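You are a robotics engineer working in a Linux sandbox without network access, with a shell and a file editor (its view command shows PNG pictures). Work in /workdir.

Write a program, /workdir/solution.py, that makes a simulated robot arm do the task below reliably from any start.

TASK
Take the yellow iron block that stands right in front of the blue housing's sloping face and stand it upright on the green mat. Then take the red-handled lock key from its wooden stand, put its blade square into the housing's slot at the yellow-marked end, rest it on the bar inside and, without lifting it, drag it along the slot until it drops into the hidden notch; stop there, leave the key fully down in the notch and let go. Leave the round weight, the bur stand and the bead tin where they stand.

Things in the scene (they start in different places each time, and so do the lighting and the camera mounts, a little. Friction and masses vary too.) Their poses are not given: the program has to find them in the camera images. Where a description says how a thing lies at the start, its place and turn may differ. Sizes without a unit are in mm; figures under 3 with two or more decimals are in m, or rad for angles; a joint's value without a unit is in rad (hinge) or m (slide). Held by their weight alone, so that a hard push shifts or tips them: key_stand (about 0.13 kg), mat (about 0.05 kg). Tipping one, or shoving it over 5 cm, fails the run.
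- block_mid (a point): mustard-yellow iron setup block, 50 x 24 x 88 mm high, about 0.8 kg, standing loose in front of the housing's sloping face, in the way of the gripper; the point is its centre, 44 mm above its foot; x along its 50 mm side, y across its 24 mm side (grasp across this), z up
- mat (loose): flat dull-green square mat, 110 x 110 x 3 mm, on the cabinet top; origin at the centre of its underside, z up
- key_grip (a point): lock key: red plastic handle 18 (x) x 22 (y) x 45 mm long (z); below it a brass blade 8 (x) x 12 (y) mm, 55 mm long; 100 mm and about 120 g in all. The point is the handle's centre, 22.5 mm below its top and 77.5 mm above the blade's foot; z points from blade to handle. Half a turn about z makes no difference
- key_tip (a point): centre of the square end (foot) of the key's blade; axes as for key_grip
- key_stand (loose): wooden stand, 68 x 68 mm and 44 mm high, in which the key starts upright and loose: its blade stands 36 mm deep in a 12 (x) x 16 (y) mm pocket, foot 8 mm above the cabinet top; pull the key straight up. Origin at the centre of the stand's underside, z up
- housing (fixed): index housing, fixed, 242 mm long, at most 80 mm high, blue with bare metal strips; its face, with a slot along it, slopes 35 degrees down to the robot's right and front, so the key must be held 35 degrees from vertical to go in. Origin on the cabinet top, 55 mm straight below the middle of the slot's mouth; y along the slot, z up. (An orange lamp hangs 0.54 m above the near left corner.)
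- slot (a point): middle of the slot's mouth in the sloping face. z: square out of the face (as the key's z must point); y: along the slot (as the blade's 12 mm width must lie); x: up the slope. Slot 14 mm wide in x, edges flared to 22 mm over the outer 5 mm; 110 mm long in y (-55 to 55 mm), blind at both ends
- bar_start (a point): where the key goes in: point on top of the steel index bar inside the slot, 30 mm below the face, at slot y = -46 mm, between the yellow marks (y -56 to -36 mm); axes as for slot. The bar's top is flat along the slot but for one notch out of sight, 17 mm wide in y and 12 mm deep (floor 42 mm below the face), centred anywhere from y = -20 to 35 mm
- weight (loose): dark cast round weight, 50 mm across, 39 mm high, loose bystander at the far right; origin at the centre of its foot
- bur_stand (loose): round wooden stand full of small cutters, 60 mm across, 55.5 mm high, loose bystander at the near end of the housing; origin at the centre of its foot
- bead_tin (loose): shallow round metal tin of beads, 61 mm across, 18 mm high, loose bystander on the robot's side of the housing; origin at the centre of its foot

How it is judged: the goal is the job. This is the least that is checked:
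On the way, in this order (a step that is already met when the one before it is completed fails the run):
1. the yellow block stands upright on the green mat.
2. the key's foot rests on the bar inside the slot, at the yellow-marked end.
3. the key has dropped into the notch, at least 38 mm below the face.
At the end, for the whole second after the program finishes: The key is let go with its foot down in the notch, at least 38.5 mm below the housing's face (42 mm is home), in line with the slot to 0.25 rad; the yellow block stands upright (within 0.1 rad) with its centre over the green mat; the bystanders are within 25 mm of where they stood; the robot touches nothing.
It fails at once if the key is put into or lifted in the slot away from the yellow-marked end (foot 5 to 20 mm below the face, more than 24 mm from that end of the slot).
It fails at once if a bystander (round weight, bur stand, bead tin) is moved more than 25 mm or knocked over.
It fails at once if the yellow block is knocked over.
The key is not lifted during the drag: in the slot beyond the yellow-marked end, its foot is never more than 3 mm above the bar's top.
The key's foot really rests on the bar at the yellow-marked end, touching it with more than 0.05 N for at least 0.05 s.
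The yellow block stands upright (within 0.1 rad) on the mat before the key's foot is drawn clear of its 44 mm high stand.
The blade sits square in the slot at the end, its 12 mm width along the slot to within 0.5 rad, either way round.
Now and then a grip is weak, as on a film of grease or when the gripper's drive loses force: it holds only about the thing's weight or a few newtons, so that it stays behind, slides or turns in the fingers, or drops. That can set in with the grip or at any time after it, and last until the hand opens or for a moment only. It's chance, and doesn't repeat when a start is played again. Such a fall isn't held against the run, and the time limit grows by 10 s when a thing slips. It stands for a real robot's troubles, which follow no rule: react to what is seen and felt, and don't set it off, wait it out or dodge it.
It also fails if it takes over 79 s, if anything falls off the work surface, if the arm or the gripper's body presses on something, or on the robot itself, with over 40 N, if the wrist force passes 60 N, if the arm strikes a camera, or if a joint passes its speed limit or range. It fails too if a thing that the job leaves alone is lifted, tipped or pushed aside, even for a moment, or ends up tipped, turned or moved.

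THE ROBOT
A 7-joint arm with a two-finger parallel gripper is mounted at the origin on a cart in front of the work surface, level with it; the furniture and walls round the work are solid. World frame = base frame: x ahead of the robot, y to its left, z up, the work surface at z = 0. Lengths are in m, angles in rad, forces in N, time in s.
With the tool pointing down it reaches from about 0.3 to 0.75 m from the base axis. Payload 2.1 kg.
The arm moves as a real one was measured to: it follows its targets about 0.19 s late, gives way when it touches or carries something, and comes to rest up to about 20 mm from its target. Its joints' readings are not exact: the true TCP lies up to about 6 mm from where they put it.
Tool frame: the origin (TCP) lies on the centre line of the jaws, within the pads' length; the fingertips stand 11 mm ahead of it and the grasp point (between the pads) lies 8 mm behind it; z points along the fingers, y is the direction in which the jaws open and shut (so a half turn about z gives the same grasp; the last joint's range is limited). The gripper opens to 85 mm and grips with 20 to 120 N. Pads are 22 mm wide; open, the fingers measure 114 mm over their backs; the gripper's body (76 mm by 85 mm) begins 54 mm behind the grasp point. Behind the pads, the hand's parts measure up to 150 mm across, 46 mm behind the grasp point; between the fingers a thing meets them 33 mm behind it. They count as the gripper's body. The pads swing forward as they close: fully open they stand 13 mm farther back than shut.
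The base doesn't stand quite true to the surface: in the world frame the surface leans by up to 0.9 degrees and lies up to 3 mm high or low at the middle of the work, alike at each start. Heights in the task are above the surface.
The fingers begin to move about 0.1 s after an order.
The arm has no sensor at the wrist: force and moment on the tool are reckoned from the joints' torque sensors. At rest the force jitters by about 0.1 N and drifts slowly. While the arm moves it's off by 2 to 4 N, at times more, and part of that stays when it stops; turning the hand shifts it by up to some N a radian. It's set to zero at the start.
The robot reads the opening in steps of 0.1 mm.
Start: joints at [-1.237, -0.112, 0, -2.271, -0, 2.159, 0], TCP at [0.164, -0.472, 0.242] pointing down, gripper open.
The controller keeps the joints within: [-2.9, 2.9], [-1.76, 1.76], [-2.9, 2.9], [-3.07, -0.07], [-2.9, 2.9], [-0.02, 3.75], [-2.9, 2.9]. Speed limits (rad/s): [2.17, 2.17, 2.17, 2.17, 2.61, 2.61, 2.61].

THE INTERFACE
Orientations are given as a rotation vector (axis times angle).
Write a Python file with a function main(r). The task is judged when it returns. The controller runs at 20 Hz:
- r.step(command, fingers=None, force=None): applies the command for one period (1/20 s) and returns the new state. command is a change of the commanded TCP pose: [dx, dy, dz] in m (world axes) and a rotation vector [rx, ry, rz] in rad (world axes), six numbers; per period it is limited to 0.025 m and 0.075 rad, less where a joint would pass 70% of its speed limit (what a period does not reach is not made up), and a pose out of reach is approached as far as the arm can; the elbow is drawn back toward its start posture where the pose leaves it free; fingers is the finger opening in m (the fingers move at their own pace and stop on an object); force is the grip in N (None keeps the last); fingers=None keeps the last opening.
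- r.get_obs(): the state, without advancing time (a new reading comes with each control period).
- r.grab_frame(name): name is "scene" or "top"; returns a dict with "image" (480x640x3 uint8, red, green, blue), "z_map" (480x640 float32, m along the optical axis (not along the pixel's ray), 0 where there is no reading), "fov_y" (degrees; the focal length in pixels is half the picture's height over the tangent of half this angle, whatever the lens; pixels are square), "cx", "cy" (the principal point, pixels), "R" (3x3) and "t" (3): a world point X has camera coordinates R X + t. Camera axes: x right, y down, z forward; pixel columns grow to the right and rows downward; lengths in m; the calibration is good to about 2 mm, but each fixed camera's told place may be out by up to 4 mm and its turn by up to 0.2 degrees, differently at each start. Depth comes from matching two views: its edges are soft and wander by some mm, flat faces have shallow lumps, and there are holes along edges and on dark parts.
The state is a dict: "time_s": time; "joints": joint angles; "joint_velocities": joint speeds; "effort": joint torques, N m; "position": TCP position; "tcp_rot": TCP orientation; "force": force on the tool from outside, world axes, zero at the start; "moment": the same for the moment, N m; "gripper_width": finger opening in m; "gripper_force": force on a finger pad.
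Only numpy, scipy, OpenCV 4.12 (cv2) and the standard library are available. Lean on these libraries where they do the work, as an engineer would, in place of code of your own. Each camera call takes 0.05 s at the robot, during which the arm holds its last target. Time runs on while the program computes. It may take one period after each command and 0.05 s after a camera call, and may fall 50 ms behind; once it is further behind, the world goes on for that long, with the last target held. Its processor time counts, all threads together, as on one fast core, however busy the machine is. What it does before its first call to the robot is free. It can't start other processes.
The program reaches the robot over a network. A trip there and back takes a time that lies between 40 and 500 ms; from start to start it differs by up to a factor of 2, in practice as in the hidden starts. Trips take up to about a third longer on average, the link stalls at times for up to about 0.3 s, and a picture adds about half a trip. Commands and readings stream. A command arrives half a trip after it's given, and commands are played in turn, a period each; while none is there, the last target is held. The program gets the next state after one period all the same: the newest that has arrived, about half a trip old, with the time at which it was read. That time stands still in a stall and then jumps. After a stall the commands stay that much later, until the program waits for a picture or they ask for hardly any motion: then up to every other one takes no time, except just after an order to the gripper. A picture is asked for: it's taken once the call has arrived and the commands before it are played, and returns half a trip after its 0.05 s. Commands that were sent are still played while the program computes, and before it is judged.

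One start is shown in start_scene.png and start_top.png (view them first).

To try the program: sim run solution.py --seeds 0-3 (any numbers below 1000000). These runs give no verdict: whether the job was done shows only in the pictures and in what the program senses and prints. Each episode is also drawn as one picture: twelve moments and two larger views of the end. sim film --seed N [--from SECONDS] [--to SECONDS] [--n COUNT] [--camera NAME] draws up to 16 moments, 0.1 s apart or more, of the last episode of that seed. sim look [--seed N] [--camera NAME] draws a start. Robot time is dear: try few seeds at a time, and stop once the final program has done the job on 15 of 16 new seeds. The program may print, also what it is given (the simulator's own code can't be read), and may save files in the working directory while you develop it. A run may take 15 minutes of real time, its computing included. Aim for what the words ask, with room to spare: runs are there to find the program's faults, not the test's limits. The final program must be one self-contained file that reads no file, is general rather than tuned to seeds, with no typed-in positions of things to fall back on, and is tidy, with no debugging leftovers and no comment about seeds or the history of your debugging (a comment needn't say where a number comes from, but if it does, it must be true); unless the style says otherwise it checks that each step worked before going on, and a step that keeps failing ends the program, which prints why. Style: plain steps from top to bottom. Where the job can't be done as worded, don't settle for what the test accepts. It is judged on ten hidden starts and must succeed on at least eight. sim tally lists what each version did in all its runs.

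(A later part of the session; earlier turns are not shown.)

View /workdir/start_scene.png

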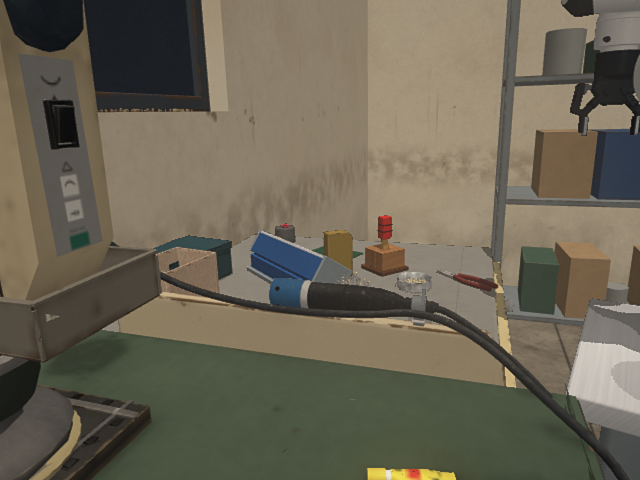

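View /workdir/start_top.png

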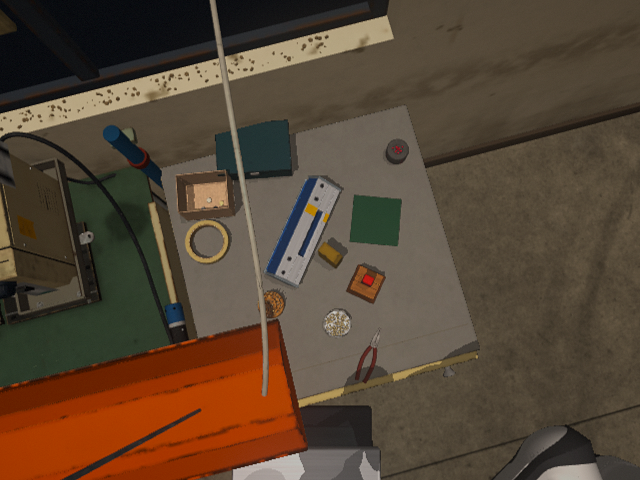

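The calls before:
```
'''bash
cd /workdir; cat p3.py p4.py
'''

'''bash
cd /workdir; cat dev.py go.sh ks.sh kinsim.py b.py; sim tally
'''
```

```text
# ---------------------------------------------------------------- moving

OPEN = 60 * MM
FIRM, SOFT = 100.0, 20.0  # grip forces
LAG = 5  # periods from an order to its reading

# The arm acts as springs at its joints and at its flange, with dry friction in the joints (fitted to its motion).
FLANGE = pose(0.107 * Z)
JOINT_SPRINGS = np.diag([40, 30, 50, 25, 35, 25, 10])
FLANGE_SPRINGS = np.diag([400, 400, 400, 15, 15, 15])
FRICTION = np.array([0.6, 1.25, 0.5, 1.05, 0.75, 0.75, 0.42])
SAG = np.array([0, -1.25, 0.2, 0.3, 0.1, -0.2, 0.08])


class Arm:
    """Leads the hand along poses. Its targets run ahead by what friction and loads will hold back."""

    def __init__(self, robot):
        self.robot = robot
        self.forces = []
        self.read(robot.get_obs())
        self.sent = self.hand  # the controller's target
        self.restart(self.hand)
        self.trim = np.zeros(6)  # slowly learnt remainder of the error
        self.drive = np.zeros(7)  # share of each joint's friction that is being made up for
        self.push = np.zeros(3)  # force that the hand is to exert

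    def read(self, state):
        self.state, self.q, self.width = state, np.asarray(state["joints"]), state["gripper_width"]
        self.hand = pose(state["position"], state["tcp_rot"])
        self.forces = self.forces[-9:] + [state["force"]]

    def force(self, periods=3):
        return np.mean(self.forces[-periods:], axis=0)

    def gripping(self):
        return self.width > 15 * MM and self.state["gripper_force"] > 0.4 * FIRM

    def restart(self, aim):
        """Aim at a pose from now on, without moving there as along a path."""
        self.aim, self.aims = aim, [aim] * (LAG + 1)

    def step(self, aim, give=None, **gripper):
        """One period toward a pose; along the direction `give` the arm is left to yield like a spring."""
        pace = gap(self.aim, aim) / DT
        self.aim, self.aims = aim, self.aims[1:] + [aim]
        error = gap(self.hand, self.aims[0])
        if give is not None:
            error[:3] -= give * (give @ error[:3])
        error /= max(1, np.linalg.norm(error[:3]) / (6 * MM), np.linalg.norm(error[3:]) / 0.04)
        frames = link_frames(self.q[None])[0]
        J, J_flange = jacobian(frames, frames[6] @ TCP), jacobian(frames, frames[6] @ FLANGE)
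        hurry = np.linalg.norm(J @ self.state["joint_velocities"] / np.repeat([0.04, 0.25], 3))
        limit = np.repeat([0.015, 0.06], 3)
        self.trim = np.clip(self.trim + 1.4 * DT * error / (1 + hurry ** 2), -limit, limit)
        inverse = np.linalg.pinv(J)
        wanted = np.tanh(inverse @ pace / 0.008) + 0.65 * np.tanh(inverse @ error / 0.004)
        self.drive += 0.7 * (np.clip(wanted, -1, 1) - self.drive)
        torque = FRICTION * self.drive + SAG + J[:3].T @ self.push
        lead = J @ np.linalg.solve(JOINT_SPRINGS + J_flange.T @ FLANGE_SPRINGS @ J_flange, torque)
        command = gap(self.sent, moved(aim, lead + self.trim))
        command /= max(1, np.linalg.norm(command[:3]) / 0.024, np.linalg.norm(command[3:]) / 0.072)
        self.sent = moved(self.sent, command)
        self.read(self.robot.step(command, **gripper))

    def follow(self, poses, stop=lambda: False, give=None):
        """Go along poses; False if `stop` ended it early."""
        for aim in poses:
            self.step(aim, give)
            if stop():
                return False
        return True

    def line(self, goal, speed=0.08, **options):
        change = gap(self.aim, goal)
        seconds = max(np.linalg.norm(change[:3]) / speed, np.linalg.norm(change[3:]) / 0.5)
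        return self.follow(moved(self.aim, eased(seconds, 0.3)[:, None] * change), **options)

    def travel(self, goal, lamp, things, load=None, then=()):
        """Go to a pose by a planned path. Near the lamp, stop short of it first and let the elbow swing out."""
        path = plan_path(self.aim, goal, self.q, lamp, things, load, then)
        if load and path.room[5:].min() < 14 * MM:
            detour = plan_path(self.aim, shifted(goal, [0, -0.05, 0.015]), self.q, lamp, things, load)
            if detour.room[5:].min() > max(path.room[5:].min() + 4 * MM, 0) and detour.cost < path.cost + 0.1:
                self.follow(detour.poses)
                self.wait(2.0)
                path = plan_path(self.aim, goal, self.q, lamp, things, load, then)
        if path.room.min() < TOO_TIGHT:
            raise Failed("there is no free way for the arm")
        self.follow(path.poses)

    def wait(self, seconds, give=None):
        self.follow([self.aim] * round(seconds / DT), give=give)

    def settle(self, within=2 * MM, seconds=1.8):
        """Wait until the hand is at its aim, and return the distance that is left."""
        calm = 0
        for _ in range(round(seconds / DT)):
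            self.step(self.aim)
            error = gap(self.hand, self.aim)
            calm = calm + 1 if np.linalg.norm(error * np.repeat([1, 0.08], 3)) < within else 0
            if calm >= 3:
                break
        log('settled', (error[:3] / MM).round(1), error[3:].round(3))
        return np.linalg.norm(error[:3])

    def exert(self, push, seconds=0.3, give=None):
        """Change over smoothly to exerting a force."""
        for value in np.linspace(self.push, push, round(seconds / DT) + 1)[1:]:
            self.push = value
            self.step(self.aim, give)

    def hold(self, periods=1, **gripper):
        """Keep the controller's target as it is."""
        for _ in range(periods):
            self.read(self.robot.step(np.zeros(6), **gripper))

    def fingers(self, opening, speed=0.15, force=FIRM):
        """Move the fingers until they reach the opening or rest on something, and return their opening."""
        order, calm = self.width, 0
        for _ in range(80):
            before = self.state
            order += np.clip(opening - order, -speed * DT, speed * DT)
            self.hold(fingers=order, force=force)
            if self.state["time_s"] > before["time_s"]:  # a stalled link repeats its last reading
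                resting = abs(order - opening) < 0.1 * MM and abs(self.width - before["gripper_width"]) < 0.15 * MM
                calm = calm + 1 if resting else 0
            if calm >= 3 and (self.state["gripper_force"] > 5 or abs(self.width - opening) < 2 * MM) or calm >= 12:
                break
        log('fingers', round(self.width / MM, 1), round(self.state['gripper_force']), self.force().round(1))
        return self.width

    def look(self, camera, offset=(0, 0, 0)):
        view = View(self.robot.grab_frame(camera), offset)
        self.read(self.robot.get_obs())
        return view


# ---------------------------------------------------------------- the job

TRIES = 3
BLOCK_WEIGHT = 8.0
PRESS = 8.0  # N along the key, to keep its foot on the bar
IN_NOTCH = -(BAR_DEPTH + NOTCH_DEPTH) / 2 - MM  # a foot seen below this level is down in the notch


def survey(arm):
    """Find everything, with the arm at its start pose."""
    top = arm.look("top")
    scene = SimpleNamespace(home=arm.hand, lamp=find_lamp(top), slot=find_slot(top), mat=find_mat(top))
    scene.block, scene.stand = find_block(top, scene.slot), find_stand(top)
    scene.key = scene.stand @ KEY_IN_STAND
    scene.clutter = find_clutter(top, large_things(scene) + [(scene.key, HANDLE)])
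    scene.offset = camera_offset(arm.look("scene"), scene.key)
    log('offset', (scene.offset / MM).round(1))
    note(slot=scene.slot)
    return scene


def large_things(scene, block=True):
    return [(scene.slot, HOUSING), (scene.stand, STAND)] + [(scene.block, BLOCK)] * block


def obstacles(scene, block=True, key=True):
    return scene.clutter + large_things(scene, block) + [(scene.key, HANDLE)] * key


def look_from_home(arm, scene):
    """Take the empty hand out of the top camera's way, and look."""
    arm.travel(scene.home, scene.lamp, obstacles(scene))
    arm.wait(0.3)
    return arm.look("top")


def reach(arm, scene, hand, height):
    """Bring the open hand down around a thing; False if it does not get there."""
    above = shifted(hand, height * Z)
    arm.travel(above, scene.lamp, obstacles(scene), then=stay(above, hand))
    arm.settle(5 * MM, 1.0)
    free = arm.force(5)[2]
    return arm.line(hand, stop=lambda: arm.force()[2] > free + 7) and arm.settle() < 8 * MM


def set_down(arm, hand):
    """Lower the held block until it lands; True if it does so about where the hand's pose says."""
    loaded = arm.force(5)[2]

    def landed():
        return arm.force(2)[2] > loaded + 3.5

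    if arm.line(shifted(hand, 9 * MM * Z), 0.05, stop=landed):
        arm.line(shifted(hand, -20 * MM * Z), 0.02, stop=landed, give=Z)
    arm.restart(shifted(arm.aim, (arm.hand - arm.aim)[2, 3] * Z))
    log('landed', gap(hand, arm.hand).round(3))
    return -6 * MM < (arm.hand - hand)[2, 3] < 10 * MM


def carry_block(arm, scene, block, grip, place):
    """Grip the block, carry it to its place and set it down; False as soon as something goes amiss."""
    # The lowest carry that has room: a block that slips out then lands on its foot.
    paths = {h: plan_path(shifted(block, h * Z) @ grip, shifted(place, h * Z) @ grip, arm.q, scene.lamp,
                          obstacles(scene, block=False), (BLOCK_SPHERES, np.linalg.inv(grip)), rises=[0], speed=0.12)
             for h in (0.016, 0.03, 0.05, 0.075)}
    height = min(paths, key=lambda h: paths[h].cost + 20 * h)
    if paths[height].room.min() < TOO_TIGHT:
        raise Failed("there is no free way for the block")
    empty = arm.force(5)[2]
    if abs(arm.fingers(0, speed=0.06) - 24 * MM) > 2.5 * MM or not arm.gripping():
        return False

    arm.exert(BLOCK_WEIGHT * Z, 0.2)
    arm.line(shifted(block, height * Z) @ grip, 0.06)
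    arm.settle(4 * MM, 0.8)
    view, loaded = arm.look("scene", scene.offset), arm.force(5)[2]
    risen = view.outline(apply(shifted(block, height * Z), BLOCK)) & ~view.outline(apply(scene.block, BLOCK), 4)
    log('weight', round(empty - loaded, 1), 'risen', view.brass[risen].mean().round(2), height)
    if empty - loaded < 0.5 * BLOCK_WEIGHT or view.brass[risen].mean() < 0.08:
        set_down(arm, block @ grip)
        return False

    if not arm.follow(paths[height].poses, stop=lambda: arm.force()[2] > loaded + 5 or arm.width < 15 * MM):
        return False
    arm.settle(4 * MM, 0.8)
    return set_down(arm, place @ grip)


def move_block(arm, scene):
    """Stand the block on the mat."""
    for _ in range(TRIES):
        foreseen = obstacles(scene, block=False, key=False) + [(scene.mat, BLOCK)]
        later_hands = np.vstack([g.hands for g in key_grips(scene.key, scene.slot, arm.q, scene.lamp, foreseen)[:8]])
        block, grip, place = plan_block(arm.aim, arm.q, scene.block, scene.mat, scene.lamp,
                                        obstacles(scene, block=False), later_hands)
        placed_well = reach(arm, scene, block @ grip, BLOCK_APPROACH) and carry_block(arm, scene, block, grip, place)
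        arm.exert(np.zeros(3), 0.4, give=Z)
        arm.fingers(OPEN)
        below = arm.aim @ np.linalg.inv(grip)
        scene.block = pose([*below[:2, 3], MAT_HEIGHT], yaw_of(below[:, 0]) * Z)
        arm.line(shifted(arm.aim, BLOCK_APPROACH * Z), 0.1)
        if placed_well:
            view = arm.look("scene", scene.offset)
            if view.brass[view.outline(apply(scene.block, box((-18, 18), (-8, 8), (45, 80))))].mean() > 0.6:
                return
        print("the block may have slipped; looking again")
        top = look_from_home(arm, scene)
        scene.block, scene.mat = find_block(top, scene.slot), find_mat(top)
        if abs(apply(np.linalg.inv(scene.mat) @ scene.block, BLOCK)[:, :2]).max() < 55 * MM:
            return
    raise Failed("the block could not be stood on the mat")


def see_key(arm, scene, expected):
    """The key's pose as both cameras see it, or None."""
    arm.hold(4)
    return locate_key([arm.look("scene", scene.offset), arm.look("top")], expected, large_things(scene))


def take_key(arm, scene):
    """Draw the key from its stand. Returns the grip: the hand's pose in the key's frame."""
    crosswise = False
    for _ in range(TRIES):
        key = scene.key @ pose(turn=crosswise * np.pi / 2 * Z)
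        plan = plan_key(arm.aim, arm.q, key, scene.slot, scene.lamp, obstacles(scene, key=False))
        grip, (down, up) = plan.grip, plan.hands[:2]
        note(grip=grip)
        width = arm.fingers(0, speed=0.06) if reach(arm, scene, down, KEY_LIFT) else OPEN
        if 15 * MM < width < 19 * MM:  # the handle's narrow way
            crosswise = not crosswise
        elif width < 24 * MM and arm.gripping():
            arm.line(up, 0.07)
            arm.wait(0.1)
            key = see_key(arm, scene, up @ np.linalg.inv(grip)) if arm.width > 15 * MM else None
            if key is not None:
                slid = max(0, (arm.hand @ np.linalg.inv(grip) - key)[2, 3])
                if slid < 9 * MM and arm.gripping():
                    return grip
                arm.line(shifted(down, (slid + 3 * MM) * Z), 0.04)
                arm.wait(0.3)
        print("the key did not come along; looking again")
        arm.fingers(OPEN)
        arm.line(up)
        scene.stand = find_stand(look_from_home(arm, scene))
        scene.key = scene.stand @ KEY_IN_STAND
    raise Failed("the key could not be drawn from its stand")


def in_slot(scene, key):
    """The key's foot in the slot's frame."""
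    return apply(np.linalg.inv(scene.slot), key[:3, 3])


def felt_foot(arm, scene, grip):
    """The foot in the slot's frame, going by the joints."""
    return in_slot(scene, arm.hand @ np.linalg.inv(grip))


def aim_foot(arm, scene, grip, foot):
    """The hand's present aim, shifted so as to put the foot at a place in the slot's frame."""
    return shifted(arm.aim, apply(scene.slot, np.asarray(foot)) - (arm.aim @ np.linalg.inv(grip))[:3, 3])


def insert_key(arm, scene, planned):
    """Rest the key's foot on the bar between the yellow marks. Returns the grip as the cameras measure it."""
    out = scene.slot[:3, 2]
    standoff = scene.slot @ pose([0, ENTRY_Y, HOVER]) @ planned
    arm.travel(standoff, scene.lamp, obstacles(scene, key=False), (KEY_SPHERES, np.linalg.inv(planned)))
    for _ in range(TRIES):
        arm.settle(3 * MM, 1.2)
        key = see_key(arm, scene, standoff @ np.linalg.inv(planned)) if arm.width > 15 * MM else None
        if key is None:
            raise Failed("the key fell from the fingers")
        grip = np.linalg.inv(key) @ arm.hand
        note(grip=grip)
        turn = gap(arm.hand @ np.linalg.inv(planned), key)[3:] @ scene.slot[:3, 1]
        turned = abs(turn) > 0.14
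        entry = scene.slot @ pose([-3.5 * MM * turn, ENTRY_Y, 12 * MM], turned * turn * Y)
        arm.line(entry @ grip, 0.04)
        arm.settle()
        free = arm.force(6)
        if turned:
            print("the key turned in the fingers; levering it square in the slot's mouth")
            arm.line(shifted(entry, -21 * MM * out) @ grip, 0.025)
            arm.wait(0.4)
            arm.hold(4, force=SOFT)
            grip = pose(0.082 * Z, turn * Y) @ pose(-0.082 * Z) @ grip
            arm.line(scene.slot @ pose([-3 * MM * np.sign(turn), ENTRY_Y, -14 * MM]) @ grip, 0.03)
            arm.wait(0.6)
            arm.hold(4, force=FIRM)

        def down():
            return (arm.force() - free) @ out > 4.5 or felt_foot(arm, scene, grip)[2] < -BAR_DEPTH - 9 * MM

        arm.line(scene.slot @ pose([0, ENTRY_Y, -BAR_DEPTH - 20 * MM]) @ grip, 0.03, stop=down, give=out)
        foot = felt_foot(arm, scene, grip)
        log('touch', (foot / MM).round(1), ((arm.force() - free) @ scene.slot[:3, :3]).round(1))
        arm.restart(aim_foot(arm, scene, grip, foot))
        if foot[2] < -BAR_DEPTH + 8 * MM:
            return grip
        print("the key did not go into the slot; looking again")
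        arm.line(standoff, 0.05)
    raise Failed("the key could not be put into the slot")


def see_key_in_slot(arm, scene, y, lean=0.0):
    key = see_key(arm, scene, scene.slot @ pose([0, y, IN_NOTCH], lean * Y))
    if key is None or in_slot(scene, key)[2] > -BAR_DEPTH + 8 * MM:
        raise Failed("the key is not seen in the slot")
    return key


def regrip(arm, scene, grip):
    """Take a fresh grip on the key as it stands in the slot, and lever it square again."""
    out, foot = scene.slot[:3, 2], felt_foot(arm, scene, grip)
    arm.restart(aim_foot(arm, scene, grip, foot))
    arm.exert(np.zeros(3))
    arm.fingers(36 * MM)
    arm.line(aim_foot(arm, scene, grip, [-12 * MM, foot[1], -BAR_DEPTH]), 0.04)
    key = see_key_in_slot(arm, scene, foot[1], lean=-0.2)
    arm.line(shifted(arm.aim, (key @ grip - arm.aim)[:3, 3]), 0.04)
    arm.settle(seconds=1.0)
    arm.fingers(0, speed=0.08, force=SOFT)
    arm.exert(-PRESS / 2 * out, 0.2, give=out)
    arm.line(aim_foot(arm, scene, grip, [2 * MM, *in_slot(scene, key)[1:]]), 0.03, give=out)
    arm.wait(0.5, give=out)
    arm.hold(4, force=FIRM)


def drag_key(arm, scene, grip):
    """Press the foot on the bar and drag it along; True when it drops, False at the slot's far end."""
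    out, along, trim = scene.slot[:3, 2], scene.slot[:3, 1], arm.trim.copy()
    arm.exert(-PRESS * out, 0.3, give=out)
    arm.wait(0.3, give=out)
    start, resting = felt_foot(arm, scene, grip), arm.force(4)
    levels = [start[2]] * 20
    way = 1 if start[1] < LAST_Y else -1
    log('bar', (start / MM).round(1))

    def caught():
        levels.append(felt_foot(arm, scene, grip)[2])
        return levels[-1] < levels[-20] - 2 * MM or way * (resting - arm.force()) @ along > 1.2 * PRESS

    end = LAST_Y + 5 * MM if way > 0 else ENTRY_Y + 12 * MM
    stopped = not arm.line(aim_foot(arm, scene, grip, [start[0], end, start[2]]), 0.02, stop=caught, give=out)
    foot = felt_foot(arm, scene, grip)
    log('drop', stopped, (foot / MM).round(1))
    arm.trim = trim
    arm.restart(aim_foot(arm, scene, grip, foot - stopped * way * 2 * MM * Y))
    return stopped and (levels[-1] < levels[-20] - MM or foot[1] < LAST_Y)


def seat_key(arm, scene, grip, floor, press):
    """Press the key down toward the notch's floor."""
    out = scene.slot[:3, 2]
    x, y, _ = in_slot(scene, arm.aim @ np.linalg.inv(grip))
    arm.exert(-press * out, 0.1, give=out)
    arm.line(aim_foot(arm, scene, grip, [x, y, floor]), 0.03, give=out)
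    arm.wait(0.4, give=out)


def find_notch(arm, scene, grip):
    """Drag the key into the notch and seat it, checking with the cameras. Returns its pose."""
    bar, dropped, press = felt_foot(arm, scene, grip)[2], False, PRESS
    seen_bar = None
    for _ in range(2 * TRIES + 2):
        key = see_key_in_slot(arm, scene, felt_foot(arm, scene, grip)[1])
        felt, seen = felt_foot(arm, scene, grip), in_slot(scene, key)
        seen_bar = seen[2] if seen_bar is None else seen_bar
        log('felt', (felt / MM).round(1), 'seen', (seen / MM).round(1))
        if seen[2] < min(IN_NOTCH, seen_bar - 8 * MM) and felt[2] < bar - 10 * MM:
            return key
        if seen[2] > felt[2] + 6 * MM or not arm.gripping():
            print("the key slid in the fingers; gripping it afresh")
            regrip(arm, scene, grip)
            dropped = seen[2] < seen_bar - 4 * MM
            bar = felt_foot(arm, scene, grip)[2] + dropped * (seen_bar - seen[2])
        elif dropped and (felt[2] < bar - 1.5 * MM and seen[2] < seen_bar - MM):
            print("the key is not fully down; pressing harder")
            press = min(press + 4, 2 * PRESS)
            seat_key(arm, scene, grip, bar - (NOTCH_DEPTH - BAR_DEPTH), press)
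        else:
            bar = felt[2]
            dropped = drag_key(arm, scene, grip)
            if dropped:
                seat_key(arm, scene, grip, bar - (NOTCH_DEPTH - BAR_DEPTH), press)
    raise Failed("the key could not be brought down into the notch")


def let_go(arm, scene, key):
    """Ease off, open the fingers, draw back and see that the key stays down."""
    out = scene.slot[:3, 2]
    arm.restart(shifted(arm.aim, (arm.hand - arm.aim)[:3, 3]))
    arm.exert(-2 * out, 0.4, give=out)
    arm.fingers(45 * MM, speed=0.06)
    arm.push = np.zeros(3)
    arm.line(shifted(arm.aim, 0.02 * Z - 0.045 * arm.aim[:3, 2]))
    key = see_key_in_slot(arm, scene, in_slot(scene, key)[1], lean=-0.15)
    log('final', (in_slot(scene, key) / MM).round(1), gap(scene.slot, key)[3:].round(2))
    if in_slot(scene, key)[2] > IN_NOTCH:
        raise Failed("the key did not stay down in the notch")


def main(r):
    arm = Arm(r)
    try:
        scene = survey(arm)
        arm.hold(fingers=OPEN)
        move_block(arm, scene)
        grip = take_key(arm, scene)
        grip = insert_key(arm, scene, grip)
        key = find_notch(arm, scene, grip)
        let_go(arm, scene, key)
        print("done: the block stands on the mat and the key is down in the notch")
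    except Failed as why:
        print("stopped:", why)
```

```text

import pickle as _pk, hashlib as _h
_D={'steps':[],'frames':[],'notes':{}};_main=main;_R=[None]
def note(**k):
    if 'fits' in k:_D.setdefault('fits',[]).append([(v.rgb,[v.project(apply(k['fits'][1],c)) for c in(HANDLE,BLADE)]) for v in k['fits'][0]])
    else:_D['notes'].update(k)
def log(*a):print('%.1f'%_R[0].get_obs()['time_s'],*a)
class _Rec:
    def __init__(s,r):s.r=r
    def get_obs(s):return s.r.get_obs()
    def step(s,c,**k):
        import sys
        o=s.r.step(c,**k);a=sys._getframe(1).f_locals.get('self');_D['steps'].append((a.aim,a.trim.copy(),o));return o
    def grab_frame(s,n):
        f=s.r.grab_frame(n);_D['frames'].append((n,f,s.r.get_obs()));return f
def main(r):
    _R[0]=r
    try:_main(_Rec(r))
    finally:
        name=_h.md5(_D['frames'][0][1]['R'].tobytes()).hexdigest()[:4];print('LOG',name);_pk.dump(_D,open(f'data/run_{name}.pkl','wb'))
cat p1.py p2.py p3.py p4.py dev.py $2 > try.py; sim run try.py --seeds $1 > o.txt; grep -v -e settled -e drawn -e fingers\ [0-9] -e printed: -e offset ${V:--e path} o.txt; python cl.py $(grep LOG o.txt | awk '{print $2}')
OMP_NUM_THREADS=1 python kinsim.py > ks.txt; awk 'NR==1' ks.txt; python - <<'E'
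import re
for l in open('/workdir/ks.txt').readlines()[1:]:
    v=[int(x) for p in re.findall(r'(-?\d+)/ *(-?\d+)',l[6:]) for x in p];c=[float(x) for x in re.findall(r'cpu([\d.]+)',l)]
    if 'FAIL' in l or min(v)<10 or sum(c)>4.5:print(l,end='')
E
exec(''.join(open(f'p{i}.py').read() for i in(1,2,3,4)))
import pickle,glob,time,sys,multiprocessing as mp
LOG=[]
def log(*a):LOG.append(' '.join(map(str,a)))
def note(**k):pass
class Fake(Arm):
    def __init__(s,fr):
        s.fr=dict(fr[:2]);s.q=START_JOINTS.copy();s.hand=link_frames(s.q[None])[0,6]@TCP;s.restart(s.hand);s.T=[];s.ph='';s.push=np.zeros(3)
    def step(s,aim,give=None,**k):
        s.aim=s.hand=aim;s.q=joint_step(joint_step(s.q[None],aim,1),aim,0)[0];s.T.append((s.ph,s.q,aim))
    def look(s,c,offset=(0,0,0)):return View(s.fr[c],offset)
    def force(s,n=3):return np.zeros(3)
    def settle(s,within=2*MM,seconds=1.8):s.wait(seconds*.6);return 0
def one(fn):
    LOG.clear();a=Fake(pickle.load(open(fn,'rb')));t=time.process_time();out=''
    try:
        sc=survey(a);later=np.vstack([g.hands for g in key_grips(sc.key,sc.slot,a.q,sc.lamp,obstacles(sc,False,False)+[(sc.mat,BLOCK)])[:8]])
        block,grip,place=plan_block(a.aim,a.q,sc.block,sc.mat,sc.lamp,obstacles(sc,block=False),later);th={};out+=f' cpu{time.process_time()-t:.1f} '+LOG[-2]
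        a.ph='toblk';th[a.ph]=obstacles(sc,False);reach(a,sc,block@grip,BLOCK_APPROACH);a.wait(1)
        paths={h:plan_path(shifted(block,h*Z)@grip,shifted(place,h*Z)@grip,a.q,sc.lamp,obstacles(sc,block=False),(BLOCK_SPHERES,np.linalg.inv(grip)),rises=[0],speed=.12) for h in(.016,.03,.05,.075)}
        h=min(paths,key=lambda h:paths[h].cost+20*h);out+=f' h{h*1000:.0f}/{paths[h].room.min()*1000:.0f}'
        a.ph='carry';th[a.ph]=obstacles(sc,False);a.line(paths[h].poses[0]);a.wait(.5);a.follow(paths[h].poses);a.wait(.5);a.line(place@grip,.02);a.wait(1.2);a.line(shifted(a.aim,BLOCK_APPROACH*Z));sc.block=place
        t1=time.process_time();p=plan_key(a.aim,a.q,sc.key,sc.slot,sc.lamp,obstacles(sc,key=False));out+=f' cpu{time.process_time()-t1:.1f} '+LOG[-1]
        a.ph='tokey';th[a.ph]=th['lift']=th['toslot']=th['slot']=th['off']=obstacles(sc,key=False);reach(a,sc,p.hands[0],KEY_LIFT);a.wait(1);a.ph='lift';a.line(p.hands[1]);a.wait(.3)
        a.ph='toslot';a.travel(p.hands[2],sc.lamp,obstacles(sc,key=False),(KEY_SPHERES,np.linalg.inv(p.grip)));a.wait(1.5)
        a.ph='slot';a.line(p.hands[3],.025);a.wait(.8);a.line(sc.slot@pose([0,.037,-.03])@p.grip,.02);a.line(sc.slot@pose([0,.037,-.042])@p.grip,.02);a.wait(1.5);a.ph='off';a.line(shifted(a.aim,.02*Z-.045*a.aim[:3,2]))
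    except Failed as e:out+=' FAIL '+str(e)
    res=[];one.a=a
    for ph in('toblk','carry','tokey','lift','toslot','slot','off'):
        T=[x for x in a.T if x[0]==ph]
        if T:
            q=np.array([x[1] for x in T]);H=np.array([x[2] for x in T]);F=link_frames(q);res.append('%4d/%3d'%(lamp_room(F,sc.lamp).min()*1000,min(clearance(HAND_SPHERES,H,th[ph]).min(),clearance(ARM_SPHERES[5],F[:,5],th[ph]).min())*1000))
    Q=np.array([x[1] for x in a.T]) if a.T else np.zeros((2,7))
    return f'{fn[8:-4]:6}'+''.join(res)+f' v{abs(np.diff(Q,axis=0)).max()*20:.1f} m{np.minimum(Q-JOINT_LOW,JOINT_HIGH-Q).min():.2f}'+out
if __name__=='__main__':
    print('       toblk   carry   tokey   lift   toslot   slot    off')
    for r in mp.get_context('fork').Pool(4).map(one,sorted(glob.glob('data/cap*.pkl'))):print(r)
exec(open('kinsim.py').read().split("if __name__")[0]);print(one(f'data/cap_{sys.argv[1]}.pkl'));print('\n'.join(LOG[-5:]))
for x in [x for x in one.a.T if x[0]=='tokey'][::4]:print(x[1].round(2))
version 1, cap.py: 4 runs, on seeds 0-3; peak wrist force 0 N, highest fall 0 mm, largest shift of a thing to be left alone 0 mm
version 2, cap.py: 16 runs, on seeds 4-19; peak wrist force 0 N, highest fall 0 mm, largest shift of a thing to be left alone 0 mm
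version 3, dyn.py: 1 runs, on seeds 3; peak wrist force 6 N, highest fall 0 mm, largest shift of a thing to be left alone 0 mm
version 4, dyn.py: 1 runs, on seeds 3; peak wrist force 1 N, highest fall 0 mm, largest shift of a thing to be left alone 0 mm
version 5, try.py: 2 runs, on seeds 0-1; peak wrist force 12 N, highest fall 0 mm, largest shift of a thing to be left alone 5 mm
version 6, try.py: 2 runs, on seeds 0-1; peak wrist force 11 N, highest fall 0 mm, largest shift of a thing to be left alone 6 mm
version 7, try.py: 8 runs, on seeds 2-9; peak wrist force 14 N, highest fall 0 mm, largest shift of a thing to be left alone 5 mm
version 8, try.py: 3 runs, on seeds 2-3,8; peak wrist force 10 N, highest fall 4 mm, largest shift of a thing to be left alone 12 mm
version 9, cap.py: 40 runs, on seeds 20-59; peak wrist force 0 N, highest fall 0 mm, largest shift of a thing to be left alone 0 mm
The program as it stands hasn't run.
```

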